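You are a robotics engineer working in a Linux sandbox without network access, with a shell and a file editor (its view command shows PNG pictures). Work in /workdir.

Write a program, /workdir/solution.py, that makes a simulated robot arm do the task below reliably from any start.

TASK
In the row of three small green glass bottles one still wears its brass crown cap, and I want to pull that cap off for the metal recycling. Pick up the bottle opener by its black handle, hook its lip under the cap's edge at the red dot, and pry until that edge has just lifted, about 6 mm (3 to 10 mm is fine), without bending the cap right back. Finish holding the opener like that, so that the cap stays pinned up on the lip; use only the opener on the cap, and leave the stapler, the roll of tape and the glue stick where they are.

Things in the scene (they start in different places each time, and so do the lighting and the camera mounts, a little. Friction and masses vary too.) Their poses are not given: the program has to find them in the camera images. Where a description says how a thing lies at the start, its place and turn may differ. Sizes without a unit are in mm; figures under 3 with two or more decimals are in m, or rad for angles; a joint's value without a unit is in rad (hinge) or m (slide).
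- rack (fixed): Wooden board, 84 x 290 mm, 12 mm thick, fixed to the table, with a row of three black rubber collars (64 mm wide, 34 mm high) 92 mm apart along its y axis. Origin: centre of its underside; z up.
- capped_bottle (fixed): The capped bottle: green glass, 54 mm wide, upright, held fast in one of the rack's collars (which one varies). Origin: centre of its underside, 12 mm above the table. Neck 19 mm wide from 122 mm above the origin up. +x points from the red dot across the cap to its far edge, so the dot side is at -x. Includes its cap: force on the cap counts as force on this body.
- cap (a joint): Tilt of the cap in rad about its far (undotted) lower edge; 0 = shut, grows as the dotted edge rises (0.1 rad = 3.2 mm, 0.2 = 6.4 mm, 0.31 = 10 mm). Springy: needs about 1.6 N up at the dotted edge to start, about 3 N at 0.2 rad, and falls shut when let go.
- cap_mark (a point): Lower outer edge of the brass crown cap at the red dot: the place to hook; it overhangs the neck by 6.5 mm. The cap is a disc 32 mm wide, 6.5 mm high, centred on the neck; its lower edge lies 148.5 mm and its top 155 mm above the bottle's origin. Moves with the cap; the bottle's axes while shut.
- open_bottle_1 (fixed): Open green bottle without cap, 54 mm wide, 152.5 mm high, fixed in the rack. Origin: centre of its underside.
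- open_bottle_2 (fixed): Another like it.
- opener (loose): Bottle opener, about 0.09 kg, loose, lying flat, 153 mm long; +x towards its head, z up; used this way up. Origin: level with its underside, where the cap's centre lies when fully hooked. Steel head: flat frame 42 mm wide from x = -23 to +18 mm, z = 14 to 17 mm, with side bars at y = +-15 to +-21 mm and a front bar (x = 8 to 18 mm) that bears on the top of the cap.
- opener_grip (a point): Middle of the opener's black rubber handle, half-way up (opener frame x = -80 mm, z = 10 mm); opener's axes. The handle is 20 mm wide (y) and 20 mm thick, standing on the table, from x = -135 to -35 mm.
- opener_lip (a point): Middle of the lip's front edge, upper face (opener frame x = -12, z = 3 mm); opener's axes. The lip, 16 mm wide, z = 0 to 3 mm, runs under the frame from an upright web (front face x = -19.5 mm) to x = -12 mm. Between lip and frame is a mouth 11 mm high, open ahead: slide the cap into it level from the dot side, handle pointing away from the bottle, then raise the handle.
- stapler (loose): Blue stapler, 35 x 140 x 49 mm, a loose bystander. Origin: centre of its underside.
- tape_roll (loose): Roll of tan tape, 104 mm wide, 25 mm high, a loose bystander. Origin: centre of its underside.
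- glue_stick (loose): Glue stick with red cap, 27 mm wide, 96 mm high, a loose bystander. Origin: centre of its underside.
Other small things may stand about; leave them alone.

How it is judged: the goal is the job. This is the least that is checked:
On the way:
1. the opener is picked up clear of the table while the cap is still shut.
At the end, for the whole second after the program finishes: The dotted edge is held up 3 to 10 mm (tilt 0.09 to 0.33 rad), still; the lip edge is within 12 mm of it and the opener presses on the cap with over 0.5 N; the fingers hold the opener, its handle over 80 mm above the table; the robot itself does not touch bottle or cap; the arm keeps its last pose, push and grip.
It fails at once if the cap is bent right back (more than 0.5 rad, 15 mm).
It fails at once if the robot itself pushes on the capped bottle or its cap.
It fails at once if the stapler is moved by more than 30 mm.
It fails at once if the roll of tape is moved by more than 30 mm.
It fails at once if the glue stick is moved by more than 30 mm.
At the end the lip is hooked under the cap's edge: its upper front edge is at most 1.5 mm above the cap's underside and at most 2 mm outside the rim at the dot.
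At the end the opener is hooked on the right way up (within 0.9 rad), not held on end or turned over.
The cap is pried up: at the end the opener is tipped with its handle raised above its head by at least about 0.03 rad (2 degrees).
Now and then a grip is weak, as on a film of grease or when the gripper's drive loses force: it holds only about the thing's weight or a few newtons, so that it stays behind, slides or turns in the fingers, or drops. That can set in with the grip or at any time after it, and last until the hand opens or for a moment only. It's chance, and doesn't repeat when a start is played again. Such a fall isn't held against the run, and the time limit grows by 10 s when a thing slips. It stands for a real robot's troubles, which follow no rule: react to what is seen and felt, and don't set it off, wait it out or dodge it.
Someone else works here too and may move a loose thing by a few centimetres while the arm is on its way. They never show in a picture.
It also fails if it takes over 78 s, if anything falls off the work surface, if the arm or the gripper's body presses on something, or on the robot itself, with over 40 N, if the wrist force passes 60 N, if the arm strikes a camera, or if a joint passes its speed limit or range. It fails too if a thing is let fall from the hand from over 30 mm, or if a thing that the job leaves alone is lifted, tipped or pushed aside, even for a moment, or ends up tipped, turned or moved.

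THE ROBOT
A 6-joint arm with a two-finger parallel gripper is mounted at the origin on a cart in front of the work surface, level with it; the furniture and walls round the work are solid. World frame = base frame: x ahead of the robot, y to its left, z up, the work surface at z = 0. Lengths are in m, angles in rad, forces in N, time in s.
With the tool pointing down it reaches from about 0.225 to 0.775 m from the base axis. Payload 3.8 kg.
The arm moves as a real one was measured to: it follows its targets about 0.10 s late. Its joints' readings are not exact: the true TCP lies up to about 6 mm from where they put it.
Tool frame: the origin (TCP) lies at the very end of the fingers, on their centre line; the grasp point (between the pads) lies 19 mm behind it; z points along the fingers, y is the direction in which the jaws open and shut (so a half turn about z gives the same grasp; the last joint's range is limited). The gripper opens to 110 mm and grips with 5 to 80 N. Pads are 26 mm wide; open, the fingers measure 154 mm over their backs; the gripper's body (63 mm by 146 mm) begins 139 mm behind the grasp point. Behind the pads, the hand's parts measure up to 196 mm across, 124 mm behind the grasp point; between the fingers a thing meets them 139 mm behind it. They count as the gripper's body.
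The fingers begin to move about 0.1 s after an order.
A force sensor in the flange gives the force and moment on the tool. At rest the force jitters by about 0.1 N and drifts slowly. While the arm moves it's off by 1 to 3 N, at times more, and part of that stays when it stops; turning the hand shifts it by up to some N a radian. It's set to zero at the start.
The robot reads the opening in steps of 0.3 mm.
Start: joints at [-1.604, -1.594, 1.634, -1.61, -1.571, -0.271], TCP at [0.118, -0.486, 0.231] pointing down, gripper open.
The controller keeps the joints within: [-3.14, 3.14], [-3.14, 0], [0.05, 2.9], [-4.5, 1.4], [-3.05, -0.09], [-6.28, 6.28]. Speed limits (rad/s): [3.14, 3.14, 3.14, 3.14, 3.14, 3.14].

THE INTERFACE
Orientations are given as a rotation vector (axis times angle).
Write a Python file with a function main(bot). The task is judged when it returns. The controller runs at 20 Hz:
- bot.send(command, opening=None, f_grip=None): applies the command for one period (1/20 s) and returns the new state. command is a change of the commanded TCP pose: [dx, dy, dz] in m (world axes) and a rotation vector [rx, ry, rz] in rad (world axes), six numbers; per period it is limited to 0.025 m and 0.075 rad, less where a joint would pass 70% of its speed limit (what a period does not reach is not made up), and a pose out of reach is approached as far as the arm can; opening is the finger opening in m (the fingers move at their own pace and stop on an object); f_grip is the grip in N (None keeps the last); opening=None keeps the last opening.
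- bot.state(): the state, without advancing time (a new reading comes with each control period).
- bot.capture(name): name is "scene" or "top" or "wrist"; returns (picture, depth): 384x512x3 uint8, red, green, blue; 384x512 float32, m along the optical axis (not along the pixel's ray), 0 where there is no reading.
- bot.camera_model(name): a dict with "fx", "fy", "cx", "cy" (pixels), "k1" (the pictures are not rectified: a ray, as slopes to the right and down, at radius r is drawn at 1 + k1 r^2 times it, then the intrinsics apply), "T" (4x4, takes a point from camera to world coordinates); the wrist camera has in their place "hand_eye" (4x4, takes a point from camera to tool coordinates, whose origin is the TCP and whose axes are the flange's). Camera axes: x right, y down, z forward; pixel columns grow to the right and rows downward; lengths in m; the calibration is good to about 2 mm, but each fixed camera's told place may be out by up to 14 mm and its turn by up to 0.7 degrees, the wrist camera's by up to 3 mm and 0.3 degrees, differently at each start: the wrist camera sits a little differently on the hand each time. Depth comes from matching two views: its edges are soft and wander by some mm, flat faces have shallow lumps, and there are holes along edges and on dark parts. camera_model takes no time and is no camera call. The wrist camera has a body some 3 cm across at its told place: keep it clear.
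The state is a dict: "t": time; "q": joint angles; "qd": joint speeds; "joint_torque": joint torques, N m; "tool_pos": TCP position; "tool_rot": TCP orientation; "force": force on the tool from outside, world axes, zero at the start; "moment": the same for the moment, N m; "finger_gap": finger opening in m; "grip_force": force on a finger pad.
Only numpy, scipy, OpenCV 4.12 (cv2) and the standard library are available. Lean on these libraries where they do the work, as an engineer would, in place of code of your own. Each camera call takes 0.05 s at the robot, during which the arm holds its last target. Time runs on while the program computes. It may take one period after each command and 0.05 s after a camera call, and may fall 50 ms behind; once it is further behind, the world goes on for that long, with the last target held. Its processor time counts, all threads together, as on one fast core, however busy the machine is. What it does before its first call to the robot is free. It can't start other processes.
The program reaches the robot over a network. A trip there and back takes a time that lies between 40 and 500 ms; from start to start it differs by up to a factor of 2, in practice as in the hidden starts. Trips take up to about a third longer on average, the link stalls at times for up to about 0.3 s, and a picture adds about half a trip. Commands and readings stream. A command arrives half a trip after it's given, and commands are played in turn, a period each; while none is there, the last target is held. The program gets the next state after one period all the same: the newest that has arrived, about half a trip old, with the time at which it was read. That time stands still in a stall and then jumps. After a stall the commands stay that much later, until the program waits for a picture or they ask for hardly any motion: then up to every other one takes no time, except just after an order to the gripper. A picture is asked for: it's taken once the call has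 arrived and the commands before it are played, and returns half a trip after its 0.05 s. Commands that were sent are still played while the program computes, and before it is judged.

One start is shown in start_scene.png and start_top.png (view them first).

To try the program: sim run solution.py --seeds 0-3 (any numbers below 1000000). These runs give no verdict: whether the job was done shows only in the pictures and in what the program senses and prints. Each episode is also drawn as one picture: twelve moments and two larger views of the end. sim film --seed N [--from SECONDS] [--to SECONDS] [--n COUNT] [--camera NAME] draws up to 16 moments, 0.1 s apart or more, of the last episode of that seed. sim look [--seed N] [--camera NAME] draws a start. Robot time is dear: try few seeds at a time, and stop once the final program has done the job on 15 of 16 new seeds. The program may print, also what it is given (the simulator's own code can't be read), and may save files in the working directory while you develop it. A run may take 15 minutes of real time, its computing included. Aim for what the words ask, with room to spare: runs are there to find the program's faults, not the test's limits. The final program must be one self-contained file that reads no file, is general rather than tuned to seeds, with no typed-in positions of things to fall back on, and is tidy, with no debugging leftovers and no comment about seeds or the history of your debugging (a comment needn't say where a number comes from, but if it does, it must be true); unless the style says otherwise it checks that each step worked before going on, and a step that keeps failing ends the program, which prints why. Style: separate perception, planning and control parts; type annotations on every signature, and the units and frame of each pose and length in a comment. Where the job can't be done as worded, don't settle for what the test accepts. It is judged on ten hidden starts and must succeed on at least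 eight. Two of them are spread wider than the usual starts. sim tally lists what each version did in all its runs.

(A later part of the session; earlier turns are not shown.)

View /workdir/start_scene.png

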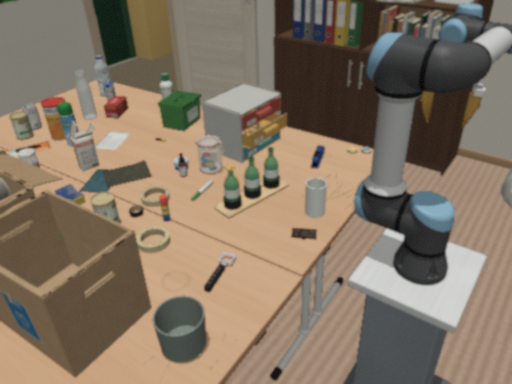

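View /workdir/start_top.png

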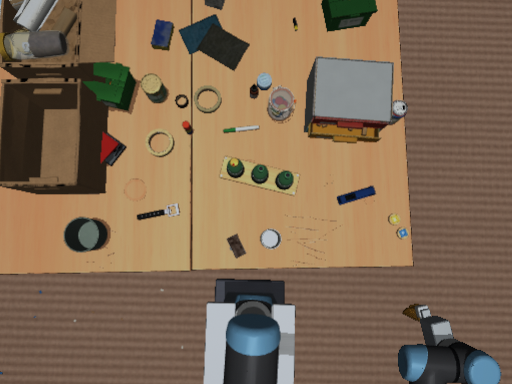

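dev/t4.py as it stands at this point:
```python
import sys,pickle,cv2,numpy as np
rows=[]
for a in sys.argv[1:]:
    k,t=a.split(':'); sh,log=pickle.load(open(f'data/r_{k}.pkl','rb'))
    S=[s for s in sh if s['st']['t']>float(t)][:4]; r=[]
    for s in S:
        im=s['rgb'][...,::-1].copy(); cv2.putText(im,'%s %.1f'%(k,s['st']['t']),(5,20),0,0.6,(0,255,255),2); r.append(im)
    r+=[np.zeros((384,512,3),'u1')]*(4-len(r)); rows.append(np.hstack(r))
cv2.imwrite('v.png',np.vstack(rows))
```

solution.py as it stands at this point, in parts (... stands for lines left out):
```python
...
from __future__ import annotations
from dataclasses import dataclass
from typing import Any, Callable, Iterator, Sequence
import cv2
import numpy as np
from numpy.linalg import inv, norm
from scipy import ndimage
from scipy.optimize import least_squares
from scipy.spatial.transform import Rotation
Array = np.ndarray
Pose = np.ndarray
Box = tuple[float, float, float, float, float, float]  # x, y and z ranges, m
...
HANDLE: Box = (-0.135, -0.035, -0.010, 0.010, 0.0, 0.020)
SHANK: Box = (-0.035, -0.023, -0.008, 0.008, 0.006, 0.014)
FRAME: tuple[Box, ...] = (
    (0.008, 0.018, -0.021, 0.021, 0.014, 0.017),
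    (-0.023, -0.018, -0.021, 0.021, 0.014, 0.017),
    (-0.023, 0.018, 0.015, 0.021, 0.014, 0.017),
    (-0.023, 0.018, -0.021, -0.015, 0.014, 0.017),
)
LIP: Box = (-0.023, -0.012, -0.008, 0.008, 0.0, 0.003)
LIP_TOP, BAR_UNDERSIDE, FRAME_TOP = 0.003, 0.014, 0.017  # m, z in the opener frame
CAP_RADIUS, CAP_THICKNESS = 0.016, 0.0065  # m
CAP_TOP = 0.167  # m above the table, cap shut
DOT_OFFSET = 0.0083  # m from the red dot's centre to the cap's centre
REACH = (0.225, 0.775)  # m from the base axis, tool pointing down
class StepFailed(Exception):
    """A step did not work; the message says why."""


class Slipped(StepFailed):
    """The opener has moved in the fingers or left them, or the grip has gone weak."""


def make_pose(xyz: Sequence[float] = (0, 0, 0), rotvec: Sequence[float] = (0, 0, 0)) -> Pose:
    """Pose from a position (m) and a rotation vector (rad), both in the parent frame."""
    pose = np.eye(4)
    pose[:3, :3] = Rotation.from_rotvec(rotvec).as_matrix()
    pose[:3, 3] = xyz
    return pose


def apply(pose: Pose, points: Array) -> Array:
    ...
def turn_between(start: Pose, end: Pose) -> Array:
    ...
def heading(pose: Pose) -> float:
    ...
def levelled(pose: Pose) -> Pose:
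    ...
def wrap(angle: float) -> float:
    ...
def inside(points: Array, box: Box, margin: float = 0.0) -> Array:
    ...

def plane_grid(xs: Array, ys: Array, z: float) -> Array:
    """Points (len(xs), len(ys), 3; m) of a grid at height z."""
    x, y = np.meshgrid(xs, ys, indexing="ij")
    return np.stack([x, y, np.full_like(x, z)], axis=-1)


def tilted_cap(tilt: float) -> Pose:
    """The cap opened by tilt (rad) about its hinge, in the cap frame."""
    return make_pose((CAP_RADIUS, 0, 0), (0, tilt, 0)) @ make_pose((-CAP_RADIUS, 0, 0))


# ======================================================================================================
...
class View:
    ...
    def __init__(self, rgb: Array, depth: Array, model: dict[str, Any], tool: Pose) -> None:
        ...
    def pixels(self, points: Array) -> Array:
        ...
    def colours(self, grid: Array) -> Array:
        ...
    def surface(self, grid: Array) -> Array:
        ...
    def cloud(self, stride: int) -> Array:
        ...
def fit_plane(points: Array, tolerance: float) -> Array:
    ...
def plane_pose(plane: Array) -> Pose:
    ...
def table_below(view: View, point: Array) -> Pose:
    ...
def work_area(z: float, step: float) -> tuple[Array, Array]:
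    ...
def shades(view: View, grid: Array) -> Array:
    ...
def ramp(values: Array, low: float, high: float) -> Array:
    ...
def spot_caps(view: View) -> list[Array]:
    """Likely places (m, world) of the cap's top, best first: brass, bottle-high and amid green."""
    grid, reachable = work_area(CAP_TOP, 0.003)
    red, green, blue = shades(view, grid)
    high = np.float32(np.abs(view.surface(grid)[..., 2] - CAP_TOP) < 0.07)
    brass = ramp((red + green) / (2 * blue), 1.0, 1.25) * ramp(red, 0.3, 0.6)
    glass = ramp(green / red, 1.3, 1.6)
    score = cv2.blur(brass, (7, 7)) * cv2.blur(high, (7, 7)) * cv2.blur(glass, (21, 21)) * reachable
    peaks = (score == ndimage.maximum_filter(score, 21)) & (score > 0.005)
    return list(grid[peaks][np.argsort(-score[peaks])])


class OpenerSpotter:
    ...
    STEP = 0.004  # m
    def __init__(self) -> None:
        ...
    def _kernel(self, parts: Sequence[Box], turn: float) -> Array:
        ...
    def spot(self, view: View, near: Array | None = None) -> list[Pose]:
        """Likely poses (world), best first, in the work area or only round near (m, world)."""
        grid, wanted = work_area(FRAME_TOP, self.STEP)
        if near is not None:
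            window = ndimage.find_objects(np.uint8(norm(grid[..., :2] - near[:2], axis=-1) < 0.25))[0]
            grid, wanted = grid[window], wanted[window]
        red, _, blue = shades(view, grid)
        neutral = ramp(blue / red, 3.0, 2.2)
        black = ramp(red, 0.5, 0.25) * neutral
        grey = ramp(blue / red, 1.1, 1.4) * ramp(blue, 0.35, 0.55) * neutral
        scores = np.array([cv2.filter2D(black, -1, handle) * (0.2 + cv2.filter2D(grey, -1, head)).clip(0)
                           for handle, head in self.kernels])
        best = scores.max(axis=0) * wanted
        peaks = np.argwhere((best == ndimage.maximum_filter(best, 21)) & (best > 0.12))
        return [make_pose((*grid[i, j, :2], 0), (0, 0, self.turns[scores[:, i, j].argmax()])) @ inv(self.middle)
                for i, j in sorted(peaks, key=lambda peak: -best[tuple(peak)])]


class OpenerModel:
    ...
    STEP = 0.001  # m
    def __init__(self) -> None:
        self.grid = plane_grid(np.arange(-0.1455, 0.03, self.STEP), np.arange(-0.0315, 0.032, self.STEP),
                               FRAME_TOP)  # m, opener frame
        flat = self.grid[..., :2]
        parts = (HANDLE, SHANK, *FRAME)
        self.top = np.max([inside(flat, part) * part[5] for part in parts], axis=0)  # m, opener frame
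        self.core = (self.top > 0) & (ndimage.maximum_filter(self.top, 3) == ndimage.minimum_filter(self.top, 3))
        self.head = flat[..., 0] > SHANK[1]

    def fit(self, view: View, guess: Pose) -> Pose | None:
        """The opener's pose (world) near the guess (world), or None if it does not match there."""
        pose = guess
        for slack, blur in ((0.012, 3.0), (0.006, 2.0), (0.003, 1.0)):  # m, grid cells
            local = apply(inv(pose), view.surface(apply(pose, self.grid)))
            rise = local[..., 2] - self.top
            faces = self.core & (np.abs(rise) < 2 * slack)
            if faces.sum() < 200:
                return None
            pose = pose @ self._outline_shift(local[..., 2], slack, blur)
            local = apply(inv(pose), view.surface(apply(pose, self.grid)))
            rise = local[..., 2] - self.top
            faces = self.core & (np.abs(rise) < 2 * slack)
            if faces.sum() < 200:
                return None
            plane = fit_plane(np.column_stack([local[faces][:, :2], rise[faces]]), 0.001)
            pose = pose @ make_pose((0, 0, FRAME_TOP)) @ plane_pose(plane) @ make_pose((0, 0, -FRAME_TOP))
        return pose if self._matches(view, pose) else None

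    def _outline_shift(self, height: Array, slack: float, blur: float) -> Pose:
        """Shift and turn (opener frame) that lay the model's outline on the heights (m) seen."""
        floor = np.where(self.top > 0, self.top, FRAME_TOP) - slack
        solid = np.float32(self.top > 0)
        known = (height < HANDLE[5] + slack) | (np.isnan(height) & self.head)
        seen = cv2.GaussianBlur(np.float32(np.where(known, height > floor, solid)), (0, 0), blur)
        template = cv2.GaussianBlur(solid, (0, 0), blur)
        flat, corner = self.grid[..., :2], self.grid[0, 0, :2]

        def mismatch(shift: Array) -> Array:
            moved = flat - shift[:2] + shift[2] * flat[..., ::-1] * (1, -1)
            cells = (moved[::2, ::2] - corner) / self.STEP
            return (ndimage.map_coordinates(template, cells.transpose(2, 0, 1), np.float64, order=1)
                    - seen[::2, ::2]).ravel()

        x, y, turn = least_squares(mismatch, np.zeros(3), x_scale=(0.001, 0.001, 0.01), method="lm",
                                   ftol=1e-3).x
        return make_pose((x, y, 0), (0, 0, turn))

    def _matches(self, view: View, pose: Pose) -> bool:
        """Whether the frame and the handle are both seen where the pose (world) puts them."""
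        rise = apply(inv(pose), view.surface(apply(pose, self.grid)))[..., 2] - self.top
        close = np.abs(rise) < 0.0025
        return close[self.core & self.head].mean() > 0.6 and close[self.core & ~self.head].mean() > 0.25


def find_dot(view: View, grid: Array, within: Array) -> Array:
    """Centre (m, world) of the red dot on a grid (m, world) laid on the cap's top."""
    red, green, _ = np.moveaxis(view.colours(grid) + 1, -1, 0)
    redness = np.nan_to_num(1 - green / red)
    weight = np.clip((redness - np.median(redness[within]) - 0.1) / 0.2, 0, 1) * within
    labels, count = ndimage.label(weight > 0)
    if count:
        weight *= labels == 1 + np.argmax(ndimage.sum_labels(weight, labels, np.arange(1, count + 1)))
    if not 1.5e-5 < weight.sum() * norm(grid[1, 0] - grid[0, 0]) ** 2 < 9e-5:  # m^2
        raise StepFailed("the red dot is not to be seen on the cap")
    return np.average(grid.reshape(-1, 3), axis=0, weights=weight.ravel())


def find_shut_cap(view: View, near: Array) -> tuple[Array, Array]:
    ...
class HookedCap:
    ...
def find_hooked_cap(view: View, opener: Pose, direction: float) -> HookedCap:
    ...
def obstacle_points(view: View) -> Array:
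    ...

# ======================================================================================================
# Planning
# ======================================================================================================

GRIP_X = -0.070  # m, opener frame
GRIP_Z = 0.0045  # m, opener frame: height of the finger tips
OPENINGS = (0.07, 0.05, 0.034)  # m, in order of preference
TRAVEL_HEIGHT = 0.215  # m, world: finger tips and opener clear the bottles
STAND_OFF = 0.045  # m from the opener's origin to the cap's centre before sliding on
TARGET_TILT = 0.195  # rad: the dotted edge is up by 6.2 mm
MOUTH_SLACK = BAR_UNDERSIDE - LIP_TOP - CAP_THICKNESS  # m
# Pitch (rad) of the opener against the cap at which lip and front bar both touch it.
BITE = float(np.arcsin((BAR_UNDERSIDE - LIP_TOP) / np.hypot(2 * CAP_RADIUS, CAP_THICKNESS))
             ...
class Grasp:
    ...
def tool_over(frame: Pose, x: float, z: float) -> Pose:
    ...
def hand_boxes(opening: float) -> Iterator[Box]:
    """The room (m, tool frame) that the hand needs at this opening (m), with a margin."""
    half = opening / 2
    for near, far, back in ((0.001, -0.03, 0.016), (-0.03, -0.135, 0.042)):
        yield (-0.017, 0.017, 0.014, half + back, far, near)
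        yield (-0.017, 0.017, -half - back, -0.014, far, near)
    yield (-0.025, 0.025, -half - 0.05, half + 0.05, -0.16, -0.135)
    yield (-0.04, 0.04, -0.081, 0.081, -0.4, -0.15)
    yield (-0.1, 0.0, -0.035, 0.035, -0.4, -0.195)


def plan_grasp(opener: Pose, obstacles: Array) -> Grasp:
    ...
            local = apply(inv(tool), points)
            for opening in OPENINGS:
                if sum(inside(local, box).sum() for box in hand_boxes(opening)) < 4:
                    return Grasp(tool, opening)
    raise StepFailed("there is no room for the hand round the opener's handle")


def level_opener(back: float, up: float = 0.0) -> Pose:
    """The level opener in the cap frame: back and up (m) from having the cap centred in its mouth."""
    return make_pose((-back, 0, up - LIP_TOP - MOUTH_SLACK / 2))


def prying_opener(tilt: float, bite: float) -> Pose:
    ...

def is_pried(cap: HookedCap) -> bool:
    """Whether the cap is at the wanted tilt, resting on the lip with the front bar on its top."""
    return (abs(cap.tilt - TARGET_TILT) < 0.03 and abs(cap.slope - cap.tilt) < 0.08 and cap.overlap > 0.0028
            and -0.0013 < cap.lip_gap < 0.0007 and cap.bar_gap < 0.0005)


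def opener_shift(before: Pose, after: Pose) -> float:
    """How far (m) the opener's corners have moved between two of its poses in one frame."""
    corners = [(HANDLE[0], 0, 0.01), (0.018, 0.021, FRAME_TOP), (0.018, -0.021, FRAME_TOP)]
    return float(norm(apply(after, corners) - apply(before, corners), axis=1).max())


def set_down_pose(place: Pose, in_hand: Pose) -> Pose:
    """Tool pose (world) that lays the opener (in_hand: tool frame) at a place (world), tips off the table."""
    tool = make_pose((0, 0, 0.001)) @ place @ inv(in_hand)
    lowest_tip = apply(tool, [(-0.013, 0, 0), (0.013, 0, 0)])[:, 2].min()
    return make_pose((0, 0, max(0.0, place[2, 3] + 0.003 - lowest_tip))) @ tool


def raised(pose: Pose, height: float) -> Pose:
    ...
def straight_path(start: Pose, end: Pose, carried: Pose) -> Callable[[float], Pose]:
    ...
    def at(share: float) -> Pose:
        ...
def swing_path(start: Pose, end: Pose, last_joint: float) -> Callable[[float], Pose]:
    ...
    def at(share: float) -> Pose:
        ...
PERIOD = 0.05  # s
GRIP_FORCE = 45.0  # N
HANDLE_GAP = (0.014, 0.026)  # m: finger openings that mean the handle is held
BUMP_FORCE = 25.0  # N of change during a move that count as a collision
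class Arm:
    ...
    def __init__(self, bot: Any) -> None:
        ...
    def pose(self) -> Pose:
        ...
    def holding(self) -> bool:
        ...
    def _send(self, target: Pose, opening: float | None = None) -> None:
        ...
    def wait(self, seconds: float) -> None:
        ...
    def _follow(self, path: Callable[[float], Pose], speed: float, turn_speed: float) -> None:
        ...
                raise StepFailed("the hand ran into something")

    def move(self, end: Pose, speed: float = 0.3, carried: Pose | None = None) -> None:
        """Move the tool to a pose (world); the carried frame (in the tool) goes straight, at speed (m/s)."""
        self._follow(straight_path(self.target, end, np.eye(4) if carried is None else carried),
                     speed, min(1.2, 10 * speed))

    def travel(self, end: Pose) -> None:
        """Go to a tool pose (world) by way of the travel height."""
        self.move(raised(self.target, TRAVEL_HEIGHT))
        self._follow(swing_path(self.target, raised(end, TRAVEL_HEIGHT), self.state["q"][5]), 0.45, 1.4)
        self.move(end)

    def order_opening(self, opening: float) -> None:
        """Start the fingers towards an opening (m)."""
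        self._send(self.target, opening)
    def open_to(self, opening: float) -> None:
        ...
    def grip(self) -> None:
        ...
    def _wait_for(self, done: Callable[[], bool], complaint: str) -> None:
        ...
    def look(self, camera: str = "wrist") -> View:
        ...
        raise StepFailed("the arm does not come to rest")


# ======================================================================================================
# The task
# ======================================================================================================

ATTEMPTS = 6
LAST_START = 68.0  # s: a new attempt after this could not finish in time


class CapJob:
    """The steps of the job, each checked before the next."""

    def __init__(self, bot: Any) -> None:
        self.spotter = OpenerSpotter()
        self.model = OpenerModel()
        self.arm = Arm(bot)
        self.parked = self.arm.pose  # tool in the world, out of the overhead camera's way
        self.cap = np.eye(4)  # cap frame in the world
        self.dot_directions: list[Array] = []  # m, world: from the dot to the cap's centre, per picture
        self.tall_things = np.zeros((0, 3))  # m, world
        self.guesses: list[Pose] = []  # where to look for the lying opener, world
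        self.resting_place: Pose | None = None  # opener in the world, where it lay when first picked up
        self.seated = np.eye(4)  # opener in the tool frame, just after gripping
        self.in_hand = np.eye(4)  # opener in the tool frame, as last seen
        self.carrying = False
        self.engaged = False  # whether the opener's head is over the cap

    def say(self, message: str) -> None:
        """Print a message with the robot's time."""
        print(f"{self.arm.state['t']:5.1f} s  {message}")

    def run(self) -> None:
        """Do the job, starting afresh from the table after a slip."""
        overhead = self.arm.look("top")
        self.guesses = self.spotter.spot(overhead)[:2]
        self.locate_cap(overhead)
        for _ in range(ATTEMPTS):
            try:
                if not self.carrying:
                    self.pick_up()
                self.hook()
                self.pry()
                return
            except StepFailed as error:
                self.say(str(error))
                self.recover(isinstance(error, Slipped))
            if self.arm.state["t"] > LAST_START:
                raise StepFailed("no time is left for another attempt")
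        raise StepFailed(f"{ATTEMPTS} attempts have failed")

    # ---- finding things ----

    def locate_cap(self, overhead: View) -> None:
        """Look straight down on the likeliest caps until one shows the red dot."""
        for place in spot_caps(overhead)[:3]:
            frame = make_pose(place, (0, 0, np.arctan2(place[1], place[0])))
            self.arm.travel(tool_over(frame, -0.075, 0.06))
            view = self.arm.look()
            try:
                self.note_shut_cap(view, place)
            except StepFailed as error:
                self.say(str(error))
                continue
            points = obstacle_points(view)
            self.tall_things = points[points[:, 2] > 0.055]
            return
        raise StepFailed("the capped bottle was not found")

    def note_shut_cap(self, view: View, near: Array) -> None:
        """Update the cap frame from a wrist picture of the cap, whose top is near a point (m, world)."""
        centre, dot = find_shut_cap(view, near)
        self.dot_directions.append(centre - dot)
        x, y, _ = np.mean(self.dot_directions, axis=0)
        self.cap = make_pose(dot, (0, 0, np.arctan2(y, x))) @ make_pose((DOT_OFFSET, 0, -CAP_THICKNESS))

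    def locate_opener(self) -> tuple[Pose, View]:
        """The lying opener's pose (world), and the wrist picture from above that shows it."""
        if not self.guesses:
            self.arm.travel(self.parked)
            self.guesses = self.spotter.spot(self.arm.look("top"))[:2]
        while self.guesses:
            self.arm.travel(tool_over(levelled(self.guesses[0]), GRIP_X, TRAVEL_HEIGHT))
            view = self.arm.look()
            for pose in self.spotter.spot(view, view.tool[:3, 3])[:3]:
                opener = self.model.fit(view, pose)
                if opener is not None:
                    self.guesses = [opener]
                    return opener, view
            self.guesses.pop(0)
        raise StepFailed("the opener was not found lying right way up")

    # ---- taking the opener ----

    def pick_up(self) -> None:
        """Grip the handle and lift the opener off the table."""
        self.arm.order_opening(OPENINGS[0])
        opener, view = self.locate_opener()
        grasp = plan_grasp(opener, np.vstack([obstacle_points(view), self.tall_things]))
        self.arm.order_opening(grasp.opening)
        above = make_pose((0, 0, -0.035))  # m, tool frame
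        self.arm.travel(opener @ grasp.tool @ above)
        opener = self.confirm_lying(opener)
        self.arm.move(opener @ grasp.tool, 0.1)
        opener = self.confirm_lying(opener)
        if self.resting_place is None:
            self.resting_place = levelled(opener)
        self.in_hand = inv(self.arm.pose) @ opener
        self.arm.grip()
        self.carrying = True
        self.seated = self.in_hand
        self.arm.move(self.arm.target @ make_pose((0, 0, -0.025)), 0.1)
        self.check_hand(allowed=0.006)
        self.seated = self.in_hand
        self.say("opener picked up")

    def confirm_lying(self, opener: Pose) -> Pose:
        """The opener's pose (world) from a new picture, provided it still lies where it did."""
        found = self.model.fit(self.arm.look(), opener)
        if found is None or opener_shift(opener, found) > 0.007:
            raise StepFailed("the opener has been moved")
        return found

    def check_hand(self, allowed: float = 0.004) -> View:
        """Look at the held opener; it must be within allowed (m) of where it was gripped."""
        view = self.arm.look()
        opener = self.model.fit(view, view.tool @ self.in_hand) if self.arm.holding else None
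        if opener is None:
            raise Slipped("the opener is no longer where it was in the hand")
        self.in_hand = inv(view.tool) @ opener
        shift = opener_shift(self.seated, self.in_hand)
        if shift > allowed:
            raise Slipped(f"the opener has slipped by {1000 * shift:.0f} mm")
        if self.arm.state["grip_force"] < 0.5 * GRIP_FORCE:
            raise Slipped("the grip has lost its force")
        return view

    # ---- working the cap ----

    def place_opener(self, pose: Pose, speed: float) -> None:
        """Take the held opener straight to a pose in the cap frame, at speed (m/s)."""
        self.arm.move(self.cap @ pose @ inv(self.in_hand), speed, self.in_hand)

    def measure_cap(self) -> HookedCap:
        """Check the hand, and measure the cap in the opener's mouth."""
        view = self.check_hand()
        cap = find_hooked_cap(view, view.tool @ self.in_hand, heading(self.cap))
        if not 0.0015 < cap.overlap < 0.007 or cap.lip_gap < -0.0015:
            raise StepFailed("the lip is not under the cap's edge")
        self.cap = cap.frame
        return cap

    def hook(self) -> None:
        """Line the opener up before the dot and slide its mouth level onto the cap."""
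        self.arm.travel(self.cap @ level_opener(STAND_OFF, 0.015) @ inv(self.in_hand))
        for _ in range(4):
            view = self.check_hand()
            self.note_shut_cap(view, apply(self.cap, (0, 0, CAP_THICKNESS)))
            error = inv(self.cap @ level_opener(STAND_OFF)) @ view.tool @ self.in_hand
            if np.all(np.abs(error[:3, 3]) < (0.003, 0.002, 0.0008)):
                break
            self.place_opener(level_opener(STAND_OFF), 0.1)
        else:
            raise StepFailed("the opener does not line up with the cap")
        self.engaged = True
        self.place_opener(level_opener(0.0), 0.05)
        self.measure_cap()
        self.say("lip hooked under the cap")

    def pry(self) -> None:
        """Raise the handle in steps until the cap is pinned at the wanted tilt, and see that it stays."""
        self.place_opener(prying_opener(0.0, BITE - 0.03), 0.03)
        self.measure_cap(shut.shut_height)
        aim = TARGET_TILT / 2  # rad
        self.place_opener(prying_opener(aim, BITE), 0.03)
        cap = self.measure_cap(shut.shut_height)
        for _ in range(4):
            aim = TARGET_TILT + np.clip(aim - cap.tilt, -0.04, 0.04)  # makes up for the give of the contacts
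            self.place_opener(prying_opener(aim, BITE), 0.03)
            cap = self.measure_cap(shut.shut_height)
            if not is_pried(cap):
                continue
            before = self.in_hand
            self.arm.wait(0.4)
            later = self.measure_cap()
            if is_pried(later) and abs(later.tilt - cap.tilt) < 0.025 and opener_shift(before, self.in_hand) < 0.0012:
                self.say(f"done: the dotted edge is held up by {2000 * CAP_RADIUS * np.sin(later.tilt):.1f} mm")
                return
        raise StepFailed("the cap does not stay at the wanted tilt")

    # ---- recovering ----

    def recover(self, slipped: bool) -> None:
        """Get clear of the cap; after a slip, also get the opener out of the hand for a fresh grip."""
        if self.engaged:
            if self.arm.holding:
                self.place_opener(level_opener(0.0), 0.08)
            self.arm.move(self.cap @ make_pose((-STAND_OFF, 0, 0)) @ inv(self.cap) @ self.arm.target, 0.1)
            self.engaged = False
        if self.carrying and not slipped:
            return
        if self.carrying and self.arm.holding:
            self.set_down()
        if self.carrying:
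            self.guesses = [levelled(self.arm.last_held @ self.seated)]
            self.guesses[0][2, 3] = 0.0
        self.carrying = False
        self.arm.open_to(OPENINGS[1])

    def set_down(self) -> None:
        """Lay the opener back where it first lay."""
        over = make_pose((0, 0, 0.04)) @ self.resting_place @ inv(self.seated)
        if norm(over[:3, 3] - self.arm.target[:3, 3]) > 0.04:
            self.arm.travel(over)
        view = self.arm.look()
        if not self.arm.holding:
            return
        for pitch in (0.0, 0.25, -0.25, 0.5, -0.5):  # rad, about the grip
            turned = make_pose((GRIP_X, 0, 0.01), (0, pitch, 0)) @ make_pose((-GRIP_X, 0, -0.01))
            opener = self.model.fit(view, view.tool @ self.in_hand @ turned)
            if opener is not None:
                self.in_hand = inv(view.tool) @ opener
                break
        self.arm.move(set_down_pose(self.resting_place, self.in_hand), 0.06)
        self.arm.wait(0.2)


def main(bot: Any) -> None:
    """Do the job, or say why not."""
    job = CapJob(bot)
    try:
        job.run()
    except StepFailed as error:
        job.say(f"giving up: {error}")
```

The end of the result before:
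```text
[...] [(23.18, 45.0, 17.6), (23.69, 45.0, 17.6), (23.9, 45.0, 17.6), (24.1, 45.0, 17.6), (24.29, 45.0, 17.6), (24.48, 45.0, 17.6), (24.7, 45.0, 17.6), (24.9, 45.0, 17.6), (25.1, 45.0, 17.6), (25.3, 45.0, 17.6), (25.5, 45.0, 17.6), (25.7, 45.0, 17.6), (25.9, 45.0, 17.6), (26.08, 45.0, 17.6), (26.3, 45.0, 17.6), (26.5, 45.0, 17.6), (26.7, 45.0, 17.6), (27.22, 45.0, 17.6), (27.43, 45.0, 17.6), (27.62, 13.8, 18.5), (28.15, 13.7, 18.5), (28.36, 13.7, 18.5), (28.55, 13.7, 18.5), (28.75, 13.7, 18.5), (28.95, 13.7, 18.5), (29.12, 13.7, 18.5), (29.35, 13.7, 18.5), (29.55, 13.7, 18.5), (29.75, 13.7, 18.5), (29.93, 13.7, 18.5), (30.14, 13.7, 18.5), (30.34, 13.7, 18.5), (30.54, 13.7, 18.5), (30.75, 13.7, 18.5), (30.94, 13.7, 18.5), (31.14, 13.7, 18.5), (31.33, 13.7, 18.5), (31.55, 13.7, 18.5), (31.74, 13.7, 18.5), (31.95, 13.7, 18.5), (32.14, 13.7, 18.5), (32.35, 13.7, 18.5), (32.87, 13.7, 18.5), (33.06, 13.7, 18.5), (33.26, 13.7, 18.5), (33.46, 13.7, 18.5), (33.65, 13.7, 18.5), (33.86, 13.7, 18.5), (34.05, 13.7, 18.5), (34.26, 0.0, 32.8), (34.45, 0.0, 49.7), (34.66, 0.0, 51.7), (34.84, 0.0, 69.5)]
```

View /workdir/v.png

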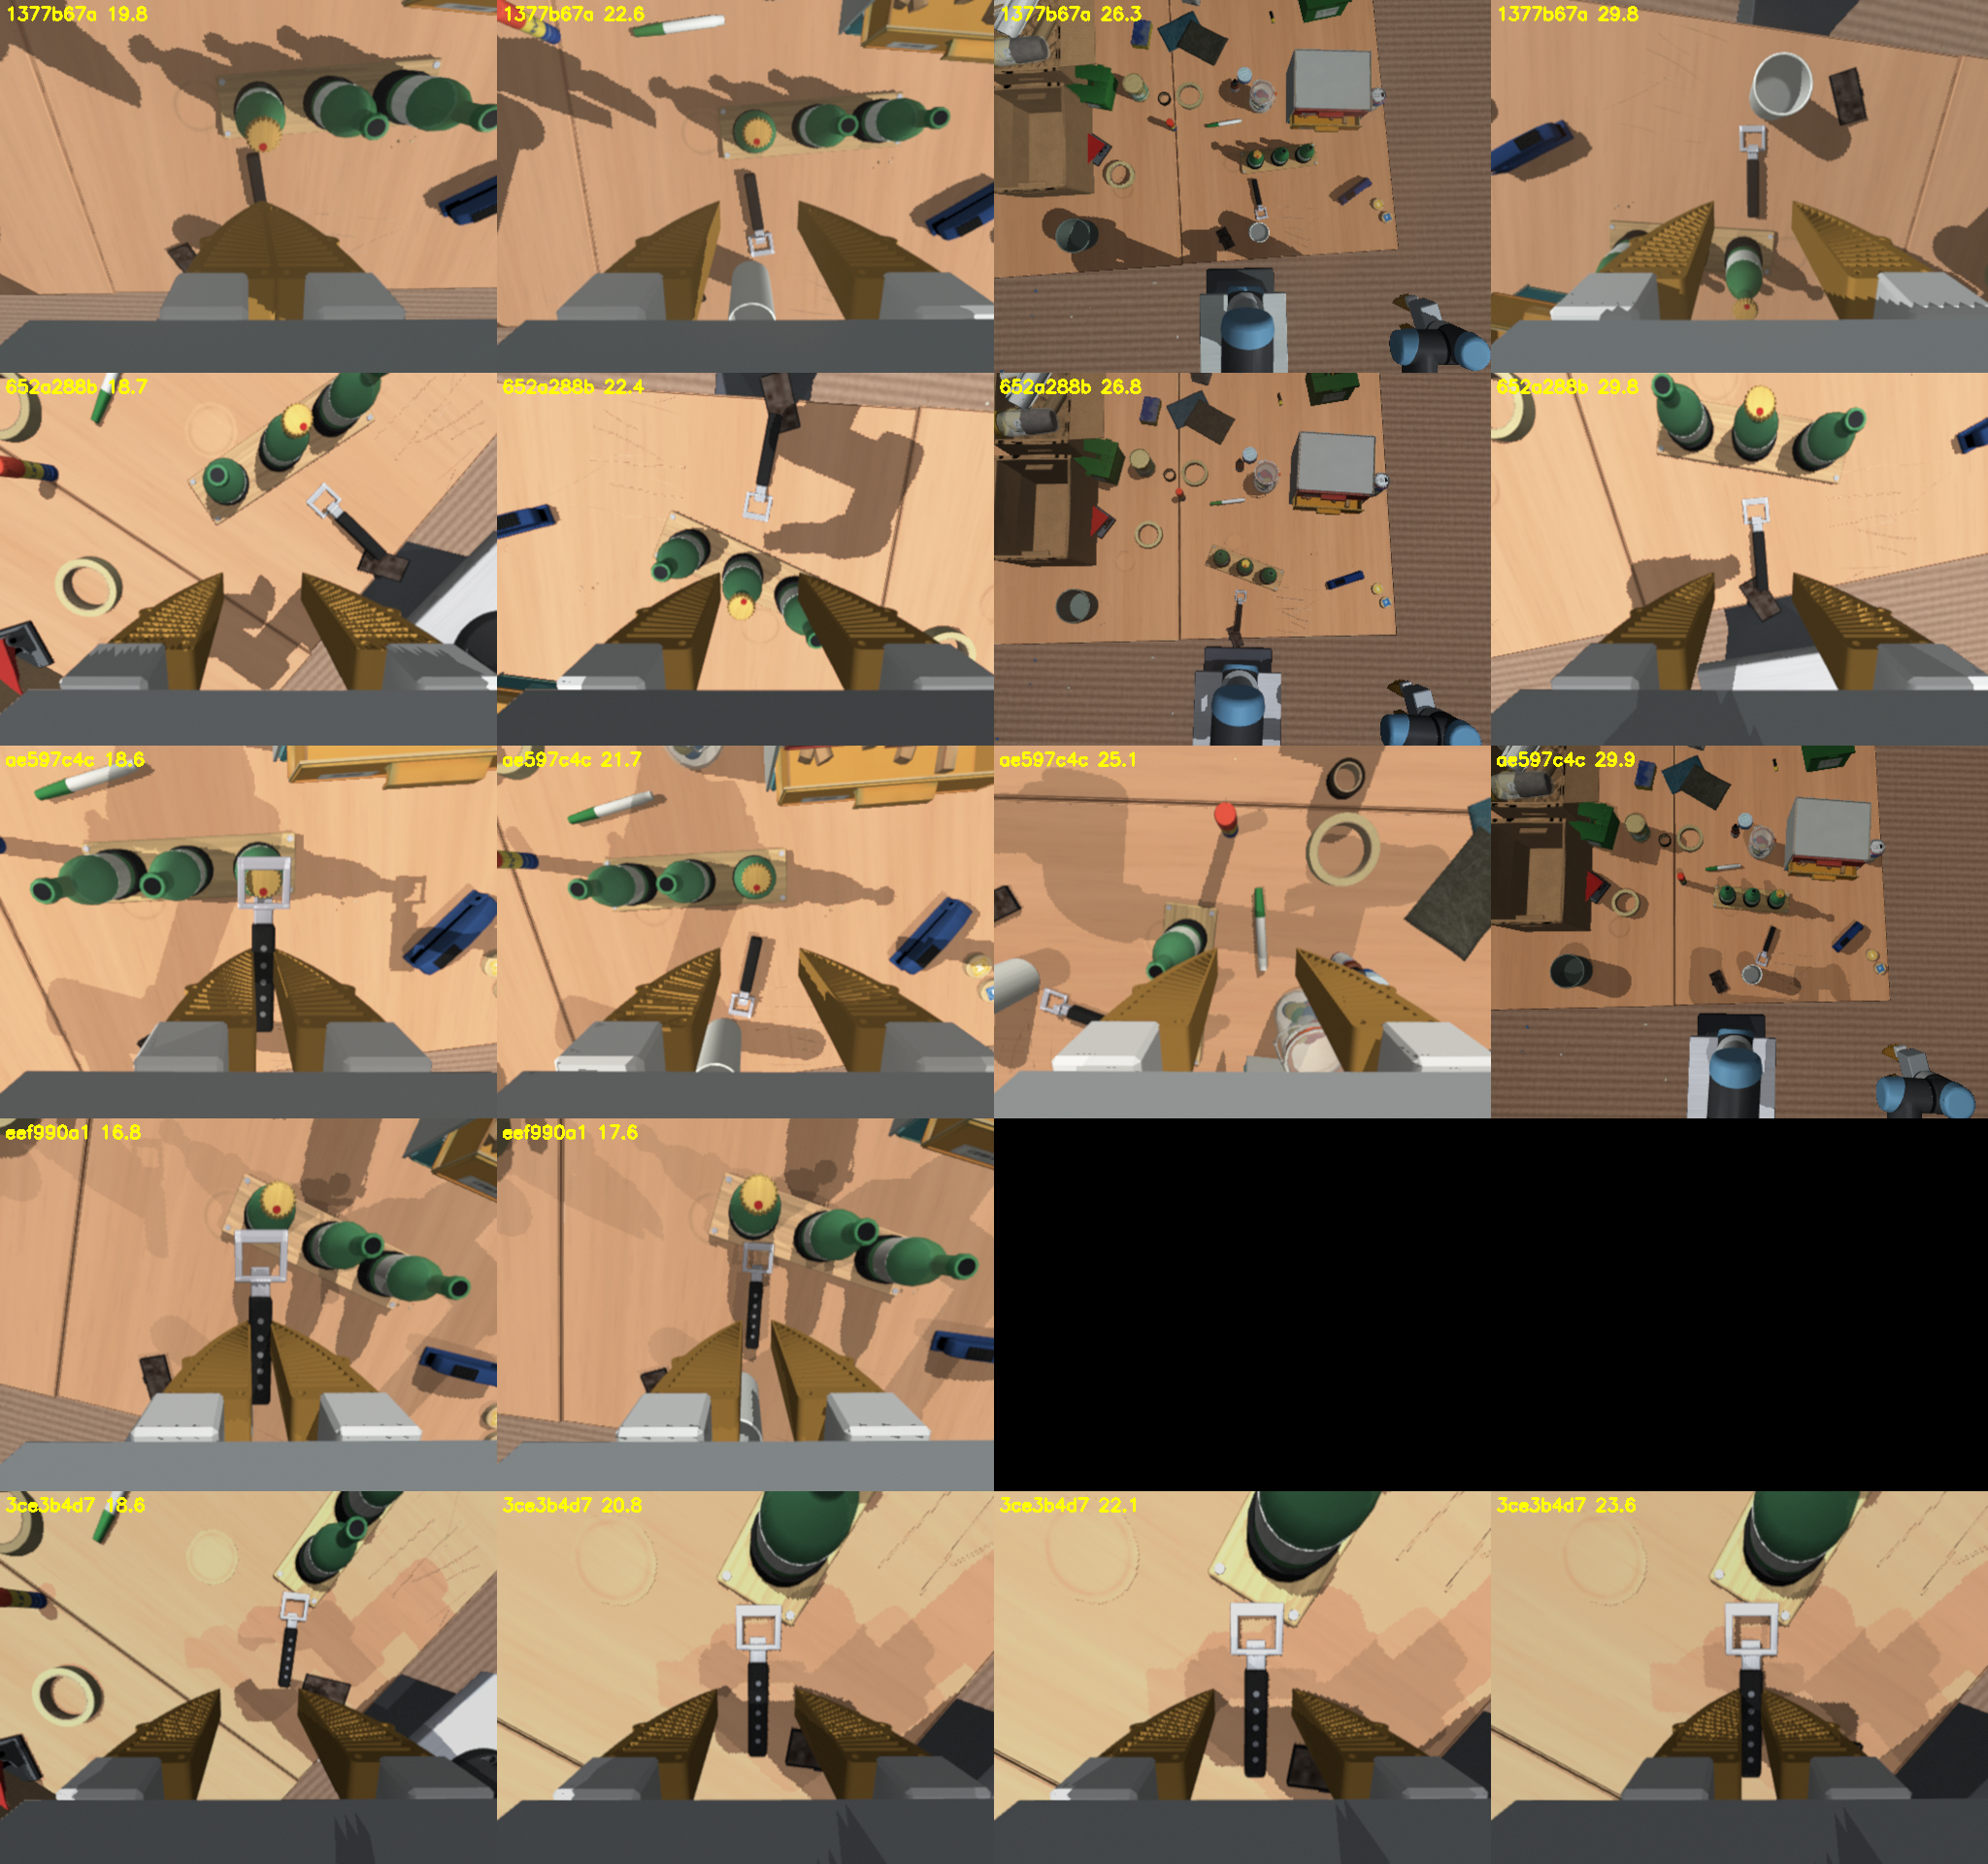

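```bash
cd /workdir; python3 - <<'E'
s=open('solution.py').read()
def rep(a,b):
    global s
    assert s.count(a)==1,(s.count(a),a)
    s=s.replace(a,b)
a=s.index("    def fit(self, view"); b=s.index("    def _outline_shift")
s=s[:a]+'''    def fit(self, view: View, guess: Pose) -> Pose | None:
        """The opener's pose (world) near the guess (world), or None if it does not match there."""
        pose = guess
        for slack, blur in ((0.012, 3.0), (0.006, 2.0), (0.003, 1.0)):  # m, grid cells
            pose = pose @ self._outline_shift(self._seen(view, pose)[..., 2], slack, blur)
            offsets = self._seen(view, pose)
            offsets[..., 2] -= self.top
            faces = self.core & (np.abs(offsets[..., 2]) < 2 * slack)
            if faces.sum() < 200:
                return None
            lift = plane_pose(fit_plane(offsets[faces], 0.001))
            pose = pose @ make_pose((0, 0, FRAME_TOP)) @ lift @ make_pose((0, 0, -FRAME_TOP))
        return pose if opener_shift(guess, pose) < 0.06 and self._matches(view, pose) else None

    def _seen(self, view: View, pose: Pose) -> Array:
        """Surface points (m, opener frame) seen towards the grid with the opener at a pose (world)."""
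        return apply(inv(pose), view.surface(apply(pose, self.grid)))

'''+s[b:]
a=s.index("    def _matches(self"); b=s.index("def find_dot")
s=s[:a]+'''    def _matches(self, view: View, pose: Pose) -> bool:
        """Whether frame and handle are seen where the pose (world) puts them, with the lip underneath."""
        height = self._seen(view, pose)[..., 2]
        close = np.abs(height - self.top) < 0.0025
        handle = self.core & ~self.head & (height < HANDLE[5] + 0.01)  # without holes and hidden parts
        return (close[self.core & self.head].mean() > 0.6 and close[handle].sum() > max(150, 0.6 * handle.sum())
                and np.mean(height[self.lip] > FRAME_TOP) < 0.4)


'''+s[b:]
rep("        self.head = flat[..., 0] > SHANK[1]\n","        self.head = flat[..., 0] > SHANK[1]\n        self.lip = inside(flat, LIP) & (self.top == 0)\n")
a=s.index("def opener_shift"); b=s.index("def set_down_pose")
f=s[a:b]; s=s[:a]+s[b:]
rep("def tilted_cap(",f+"def tilted_cap(")
rep("((0.001, -0.03, 0.016), (-0.03, -0.135, 0.042))","((0.001, -0.03, 0.016), (-0.03, -0.06, 0.027), (-0.06, -0.135, 0.048))")
rep('''def level_opener(''','''def has_headroom(place: Array, scene: Array) -> bool:
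    """Whether the hand can hover over a place (m, world) among the scene's points (m, world)."""
    near = norm(scene[:, :2] - place[:2], axis=1) < 0.1
    return np.sum(scene[near, 2] > TRAVEL_HEIGHT - 0.015) < 10


def level_opener(''')
rep('''    def travel(self, end: Pose) -> None:
        """Go to a tool pose (world) by way of the travel height."""
        self.move(raised(self.target, TRAVEL_HEIGHT))
''','''    def rise(self) -> None:
        """Go straight up to the travel height."""
        self.move(raised(self.target, TRAVEL_HEIGHT))

    def travel(self, end: Pose) -> None:
        """Go to a tool pose (world) by way of the travel height."""
        self.rise()
''')
a=s.index("ATTEMPTS = 6")
s=s[:a]+'''ATTEMPTS = 6
LAST_REGRIP = 50.0  # s: from then on there is no time to trade a doubtful grip for a new one
LAST_ATTEMPT = 70.0  # s: a new attempt after this could not finish in time


class CapJob:
    """The steps of the job, each checked before the next."""

    def __init__(self, bot: Any) -> None:
        self.spotter = OpenerSpotter()
        self.model = OpenerModel()
        self.arm = Arm(bot)
        self.parked = self.arm.pose  # tool in the world, out of the overhead camera's way
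        self.cap = np.eye(4)  # cap frame in the world
        self.dot_directions: list[Array] = []  # m, world: from the dot to the cap's centre, per picture
        self.tall_things = np.zeros((0, 3))  # m, world: the bottles and their neighbours
        self.guesses: list[Pose] = []  # where to look for the lying opener, world
        self.resting_place = np.eye(4)  # opener in the world, where it was last picked up
        self.opening = OPENINGS[0]  # m that the fingers had room for there
        self.seated = np.eye(4)  # opener in the tool frame, just after gripping
        self.in_hand = np.eye(4)  # opener in the tool frame, as last seen
        self.carrying = False
        self.engaged = False  # whether the opener's head is over the cap

    def say(self, message: str) -> None:
        """Print a message with the robot's time."""
        print(f"{self.arm.state['t']:5.1f} s  {message}")

    def run(self) -> None:
        """Do the job, starting afresh from the table after a slip."""
        overhead = self.arm.look("top")
        self.guess_opener(overhead)
        self.locate_cap(overhead)
        for _ in range(ATTEMPTS):
            try:
                if not self.carrying:
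                    self.pick_up()
                self.pry(self.hook())
                return
            except StepFailed as error:
                self.say(str(error))
                self.recover(isinstance(error, Slipped))
            if self.arm.state["t"] > LAST_ATTEMPT:
                raise GiveUp("no time is left for another attempt")
        raise GiveUp(f"{ATTEMPTS} attempts have failed")

    # ---- finding things ----

    def locate_cap(self, overhead: View) -> None:
        """Look straight down on the likeliest caps until one shows the red dot."""
        scene = overhead.cloud(2)
        for place in [place for place in spot_caps(overhead) if has_headroom(place, scene)][:3]:
            frame = make_pose(place, (0, 0, np.arctan2(place[1], place[0])))
            self.arm.travel(tool_over(frame, -0.075, 0.06))
            for _ in range(2):
                view = self.arm.look()
                try:
                    self.note_shut_cap(view, place)
                except StepFailed as error:
                    self.say(str(error))
                    continue
                points = obstacle_points(view)
                self.tall_things = points[points[:, 2] > 0.055]
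                return
        raise GiveUp("the capped bottle was not found")

    def note_shut_cap(self, view: View, near: Array) -> None:
        """Update the cap frame from a wrist picture of the cap, whose top is near a point (m, world)."""
        centre, dot = find_shut_cap(view, near)
        self.dot_directions.append(centre - dot)
        x, y, _ = np.mean(self.dot_directions, axis=0)
        self.cap = make_pose(dot, (0, 0, np.arctan2(y, x))) @ make_pose((DOT_OFFSET, 0, -CAP_THICKNESS))

    def guess_opener(self, overhead: View) -> None:
        """Note the places in an overhead picture where the opener may lie."""
        scene = overhead.cloud(2)
        self.guesses = [pose for pose in self.spotter.spot(overhead)
                        if has_headroom(apply(pose, (GRIP_X, 0, 0)), scene)][:3]

    def locate_opener(self) -> tuple[Pose, View]:
        """The lying opener's pose (world), and the wrist picture from above that shows it."""
        for from_overhead in (False, True):
            if from_overhead:
                self.arm.travel(self.parked)
                self.guess_opener(self.arm.look("top"))
            for guess in self.guesses:
                self.arm.travel(tool_over(levelled(guess), GRIP_X, TRAVEL_HEIGHT))
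                view = self.arm.look()
                for pose in self.spotter.spot(view, view.tool[:3, 3])[:3]:
                    opener = self.model.fit(view, pose)
                    if opener is not None and opener[2, 2] > np.cos(0.5):
                        self.guesses = [opener]
                        return opener, view
        raise GiveUp("the opener was not found lying right way up")

    # ---- taking the opener ----

    def pick_up(self) -> None:
        """Grip the handle and lift the opener off the table."""
        self.arm.rise()
        self.arm.order_opening(WIDE_OPEN)
        opener, view = self.locate_opener()
        grasp = plan_grasp(opener, np.vstack([obstacle_points(view), self.tall_things]))
        self.opening = grasp.opening
        self.arm.order_opening(self.opening)
        self.arm.travel(opener @ grasp.tool @ make_pose((0, 0, -0.035)))
        opener = self.confirm_lying(opener)
        self.arm.move(opener @ grasp.tool, 0.1)
        self.resting_place = self.confirm_lying(opener)
        self.seated = self.in_hand = inv(self.arm.pose) @ self.resting_place
        self.arm.grip()
        self.carrying = True
        self.arm.move(self.arm.target @ make_pose((0, 0, -0.025)), 0.1)
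        self.check_hand(allowed=0.008)  # the closing fingers centre the handle
        self.seated = self.in_hand
        self.say("opener picked up")

    def confirm_lying(self, opener: Pose) -> Pose:
        """The opener's pose (world) from a new picture, provided it still lies where it did."""
        found = self.model.fit(self.arm.look(), opener)
        if found is None or opener_shift(opener, found) > 0.007:
            raise StepFailed("the opener has been moved")
        return found

    def check_hand(self, allowed: float = 0.004) -> View:
        """Look at the held opener: the grip must be firm, the opener within allowed (m) of its seat."""
        view = self.arm.look()
        opener = self.model.fit(view, view.tool @ self.in_hand) if self.arm.holding else None
        if opener is None:
            raise Slipped("the opener is no longer where it was in the hand")
        self.in_hand = inv(view.tool) @ opener
        shift = opener_shift(self.seated, self.in_hand)
        can_regrip = self.arm.state["t"] < LAST_REGRIP
        if shift > (allowed if can_regrip else 0.015):
            raise Slipped(f"the opener has slipped by {1000 * shift:.0f} mm")
        if can_regrip and self.arm.state["grip_force"] < 0.5 * GRIP_FORCE:
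            raise Slipped("the grip has lost its force")
        return view

    # ---- working the cap ----

    def place_opener(self, pose: Pose, speed: float) -> None:
        """Take the held opener straight to a pose in the cap frame, at speed (m/s)."""
        self.arm.move(self.cap @ pose @ inv(self.in_hand), speed, self.in_hand)

    def measure_cap(self, shut_height: float | None) -> HookedCap:
        """Check the hand, and measure the cap in the opener's mouth (shut_height: m, see find_hooked_cap)."""
        view = self.check_hand()
        cap = find_hooked_cap(view, view.tool @ self.in_hand, heading(self.cap), shut_height)
        if not 0.0015 < cap.overlap < 0.007 or cap.lip_gap < -0.002:
            raise StepFailed("the lip is not under the cap's edge")
        self.cap = cap.frame
        return cap

    def hook(self) -> HookedCap:
        """Line the opener up before the dot and slide its mouth level onto the cap."""
        self.arm.travel(self.cap @ level_opener(STAND_OFF, 0.015) @ inv(self.in_hand))
        for _ in range(4):
            view = self.check_hand()
            self.note_shut_cap(view, apply(self.cap, (0, 0, CAP_THICKNESS)))
            error = inv(self.cap @ level_opener(STAND_OFF)) @ view.tool @ self.in_hand
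            if np.all(np.abs(error[:3, 3]) < (0.003, 0.002, 0.0008)):
                break
            self.place_opener(level_opener(STAND_OFF), 0.1)
        else:
            raise StepFailed("the opener does not line up with the cap")
        self.engaged = True
        self.place_opener(level_opener(0.0), 0.05)
        cap = self.measure_cap(None)
        if abs(cap.shut_height - CAP_TOP) > 0.0025:
            raise StepFailed("the cap was lifted by sliding the opener on")
        self.say("lip hooked under the cap")
        return cap

    def pry(self, shut: HookedCap) -> None:
        """Raise the handle in steps until the cap is pinned at the wanted tilt, and see that it stays."""
        for aim, bite in ((0.04, BITE - 0.015), (0.125, BITE)):  # rad
            self.place_opener(prying_opener(aim, bite), 0.03)
            cap = self.measure_cap(shut.shut_height)
        for _ in range(4):
            aim = TARGET_TILT + np.clip(aim - cap.tilt, -0.04, 0.04)  # makes up for the give of the contacts
            self.place_opener(prying_opener(aim, BITE), 0.03)
            first, seat = self.measure_cap(shut.shut_height), self.in_hand
            self.arm.wait(0.3)
            cap = self.measure_cap(shut.shut_height)
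            if is_pried(cap) and abs(cap.tilt - first.tilt) < 0.02 and opener_shift(seat, self.in_hand) < 0.0012:
                self.say(f"done: the dotted edge is held up by {2000 * CAP_RADIUS * np.sin(cap.tilt):.1f} mm")
                return
        raise StepFailed("the cap does not stay at the wanted tilt")

    # ---- recovering ----

    def recover(self, slipped: bool) -> None:
        """Get clear of the cap; after a slip, also get the opener out of the hand for a fresh grip."""
        if self.engaged:
            self.unhook()
        if self.carrying and not slipped:
            return
        if self.carrying and self.arm.holding:
            self.set_down()
        if self.carrying:
            last_seen = self.arm.last_held @ self.seated
            self.guesses = [make_pose((*last_seen[:2, 3], 0), (0, 0, heading(last_seen)))]
        self.carrying = False
        self.arm.open_to(self.opening)

    def unhook(self) -> None:
        """Let the cap down and draw the opener, or the empty hand, back from it."""
        if self.arm.holding:
            back = -(inv(self.cap) @ self.arm.target @ self.in_hand)[0, 3]
            self.place_opener(level_opener(max(back, 0.0)), 0.06)
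        self.arm.move(make_pose(-STAND_OFF * self.cap[:3, 0]) @ self.arm.target, 0.1)
        self.engaged = False

    def set_down(self) -> None:
        """Lay the opener back where it was picked up."""
        over = make_pose((0, 0, 0.04)) @ self.resting_place @ inv(self.seated)
        if norm(over[:3, 3] - self.arm.target[:3, 3]) > 0.04:
            self.arm.travel(over)
        view = self.arm.look()
        if not self.arm.holding:
            return
        for pitch in (0.0, 0.25, -0.25, 0.5, -0.5):  # rad, about the grip
            turned = make_pose((GRIP_X, 0, 0.01), (0, pitch, 0)) @ make_pose((-GRIP_X, 0, -0.01))
            opener = self.model.fit(view, view.tool @ self.in_hand @ turned)
            if opener is not None:
                self.in_hand = inv(view.tool) @ opener
                break
        self.arm.move(set_down_pose(self.resting_place, self.in_hand), 0.06)
        self.arm.wait(0.2)


def main(bot: Any) -> None:
    """Do the job, or say why not."""
    job = CapJob(bot)
    try:
        job.run()
    except (GiveUp, StepFailed) as error:
        job.say(f"giving up: {error}")
'''
rep('''def make_pose(''','''class GiveUp(Exception):
    """Trying again would not help; the message says why."""


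def make_pose(''')
rep("OPENINGS = (0.07","WIDE_OPEN = 0.11  # m: keeps the fingers out of the wrist camera's way\nOPENINGS = (0.07")
open('solution.py','w').write(s)
E
cat > dev/t5.py <<'E'
import sys,glob,pickle,time; sys.path.insert(0,'.')
import solution as S
from solution import *
np.set_printoptions(precision=3,suppress=True,linewidth=200)
src=open('solution.py').read()
src=src.replace("    return list(grid[peaks][np.argsort(-score[peaks])])","    print('   capscore',np.sort(score[peaks])[::-1][:3],end='');return list(grid[peaks][np.argsort(-score[peaks])])")
src=src.replace("        return [make_pose((*grid[i, j, :2], 0)","        LAST[:]=sorted([best[tuple(p)] for p in peaks])[::-1][:3]\n        return [make_pose((*grid[i, j, :2], 0)")
import types; m=types.ModuleType('m'); sys.modules['m']=m; m.LAST=[]; exec(src,m.__dict__)
sp=m.OpenerSpotter(); M=OpenerModel()
def V(s): return View(s['rgb'],s['depth'],s['m'],make_pose(s['st']['tool_pos'],s['st']['tool_rot']))
for f in sorted(glob.glob('data/r_*')):
    sh,log=pickle.load(open(f,'rb')); v=V(sh[0]); print(f[7:15],end=''); c=m.spot_caps(v); o=sp.spot(v); sc=v.cloud(2)
    print(c[0],[int(has_headroom(p,sc)) for p in c[:3]],' op',np.array(m.LAST),apply(o[0],(-.07,0,0))[:2],[int(has_headroom(apply(p,(-.07,0,0)),sc)) for p in o[:3]])
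print('box/drawer heights',np.percentile(sc[(sc[:,1]>.55)&(sc[:,0]>.4)&(sc[:,0]<.9),2],99),np.percentile(sc[(sc[:,1]<-.2)&(sc[:,0]>.72)&(sc[:,0]<.95),2],99))
for k,t in (('1377b67a',20),('652a288b',17),('ae597c4c',19),('75eb1246',15),('3ce3b4d7',16)):
    sh,log=pickle.load(open(f'data/r_{k}.pkl','rb'))
    for s in [s for s in sh if s['st']['t']>t and s['name']=='wrist'][:4]:
        v=V(s)
        try: c=sp.spot(v,v.tool[:3,3])[:3]
        except Exception as e: print(e); continue
        print(k,s['st']['t'],np.array(m.LAST),[None if (p:=M.fit(v,x)) is None else (p[:3,3],round(p[2,2],3)) for x in c])
E
python3 dev/t5.py
```

```text
05c52b7a   capscore [0.328 0.019 0.008][0.636 0.078 0.167] [1, 0, 0]  op [0.701 0.134 0.126] [0.397 0.424] [1, 0, 0]
10d4c59e   capscore [0.296 0.011 0.01 ][ 0.573 -0.003  0.167] [1, 1, 1]  op [0.793 0.203 0.12 ] [0.498 0.369] [1, 0, 0]
1377b67a   capscore [0.367 0.062][ 0.636 -0.069  0.167] [1, 0]  op [0.868 0.171 0.171] [0.447 0.328] [1, 1, 1]
1c503f92   capscore [0.256 0.017 0.013][0.621 0.054 0.167] [1, 0, 1]  op [0.519 0.145 0.135] [0.391 0.379] [1, 1, 0]
3b5fef4f   capscore [0.283 0.009 0.006][0.579 0.153 0.167] [1, 0, 1]  op [0.732 0.153] [0.496 0.351] [1, 0]
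3ce3b4d7   capscore [0.193 0.016 0.009][ 0.51  -0.144  0.167] [1, 1, 1]  op [0.583 0.138 0.133] [0.399 0.387] [1, 0, 1]
50797518   capscore [0.31  0.029 0.011][0.69  0.03  0.167] [1, 0, 1]  op [0.756 0.152 0.15 ] [0.541 0.335] [1, 0, 0]
5e5bed6d   capscore [0.211][0.549 0.093 0.167] [1]  op [0.633 0.171 0.159] [0.447 0.362] [1, 0, 0]
652a288b   capscore [0.224 0.009][ 0.549 -0.003  0.167] [1, 0]  op [0.514 0.128 0.126] [0.487 0.365] [1, 0, 1]
724b03fc   capscore [0.329 0.042][ 0.606 -0.228  0.167] [1, 0]  op [0.739 0.161 0.13 ] [0.496 0.299] [1, 0, 1]
75eb1246   capscore [0.283 0.008 0.006][ 0.483 -0.279  0.167] [1, 0, 1]  op [0.647 0.149 0.122] [0.55  0.449] [0, 0, 1]
7fd7f653   capscore [0.356 0.042 0.041][ 0.402 -0.213  0.167] [1, 0, 0]  op [0.572] [0.427 0.449] [1]
8dc4b5d8   capscore [0.319 0.034][ 0.63  -0.063  0.167] [1, 0]  op [0.695 0.13  0.125] [0.437 0.408] [1, 0, 0]
a346ff8a   capscore [0.267 0.031 0.013][ 0.624 -0.027  0.167] [1, 0, 0]  op [0.685 0.125 0.125] [0.437 0.382] [1, 1, 0]
ae597c4c   capscore [0.341 0.063 0.008][ 0.66  -0.156  0.167] [1, 0, 0]  op [0.794 0.128 0.124] [0.429 0.288] [1, 1, 1]
c8d2ddc3   capscore [0.316 0.018][ 0.567 -0.12   0.167] [1, 0]  op [0.847 0.141 0.13 ] [0.435 0.436] [1, 0, 0]
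d09d4a3d   capscore [0.257 0.01  0.006][ 0.573 -0.039  0.167] [1, 0, 1]  op [0.715 0.145 0.134] [0.462 0.419] [1, 0, 0]
ecf2a03d   capscore [0.348 0.05  0.028][0.483 0.144 0.167] [1, 0, 0]  op [0.606 0.141] [0.463 0.349] [1, 1]
eef990a1   capscore [0.258 0.01  0.006][ 0.636 -0.03   0.167] [1, 0, 0]  op [0.577 0.136] [0.436 0.305] [1, 1]
f149767c   capscore [0.333 0.035 0.008][0.585 0.021 0.167] [1, 0, 1]  op [0.834 0.125 0.12 ] [0.58  0.371] [1, 1, 1]
box/drawer heights 0.2791450762511049 0.2347609538434412
1377b67a 22.65 [0.64  0.167 0.154] [None, None, None]
1377b67a 29.775 [0.71  0.134 0.124] [None, None, None]
1377b67a 32.7917 [0.123] [None]
1377b67a 39.275 [0.71  0.135 0.122] [None, None, None]
652a288b 18.7417 [0.571 0.185 0.156] [None, None, None]
652a288b 22.3917 [0.481 0.156 0.131] [None, None, None]
652a288b 29.8 [0.476 0.176 0.17 ] [None, None, None]
652a288b 33.4 [0.453 0.165 0.138] [None, None, None]
ae597c4c 21.725 [0.721 0.176 0.144] [None, None, None]
ae597c4c 25.125 [0.124] [None]
ae597c4c 34.6167 [0.882 0.151 0.145] [None, None, None]
ae597c4c 40.325 [0.608 0.161] [None, None]
75eb1246 15.175 [0.531 0.223 0.159] [(array([ 0.438, -0.269, -0.   ]), np.float64(1.0)), None, None]
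75eb1246 16.7917 [0.778 0.221 0.181] [(array([ 0.438, -0.269, -0.   ]), np.float64(1.0)), None, None]
75eb1246 18.6583 [0.728 0.246 0.212] [(array([ 0.438, -0.268,  0.   ]), np.float64(1.0)), None, None]
75eb1246 19.7417 [0.722 0.233 0.232] [(array([ 0.438, -0.267,  0.001]), np.float64(1.0)), None, None]
3ce3b4d7 18.65 [0.487 0.26 ] [(array([ 0.499, -0.008,  0.002]), np.float64(1.0)), None]
3ce3b4d7 20.8083 [0.594 0.296 0.17 ] [(array([ 0.499, -0.008,  0.001]), np.float64(1.0)), None, None]
3ce3b4d7 22.075 [0.618 0.311 0.152] [(array([ 0.498, -0.008,  0.001]), np.float64(1.0)), None, None]
3ce3b4d7 23.55 [0.307 0.28  0.162] [(array([ 0.5  , -0.007,  0.026]), np.float64(1.0)), None, None]
```

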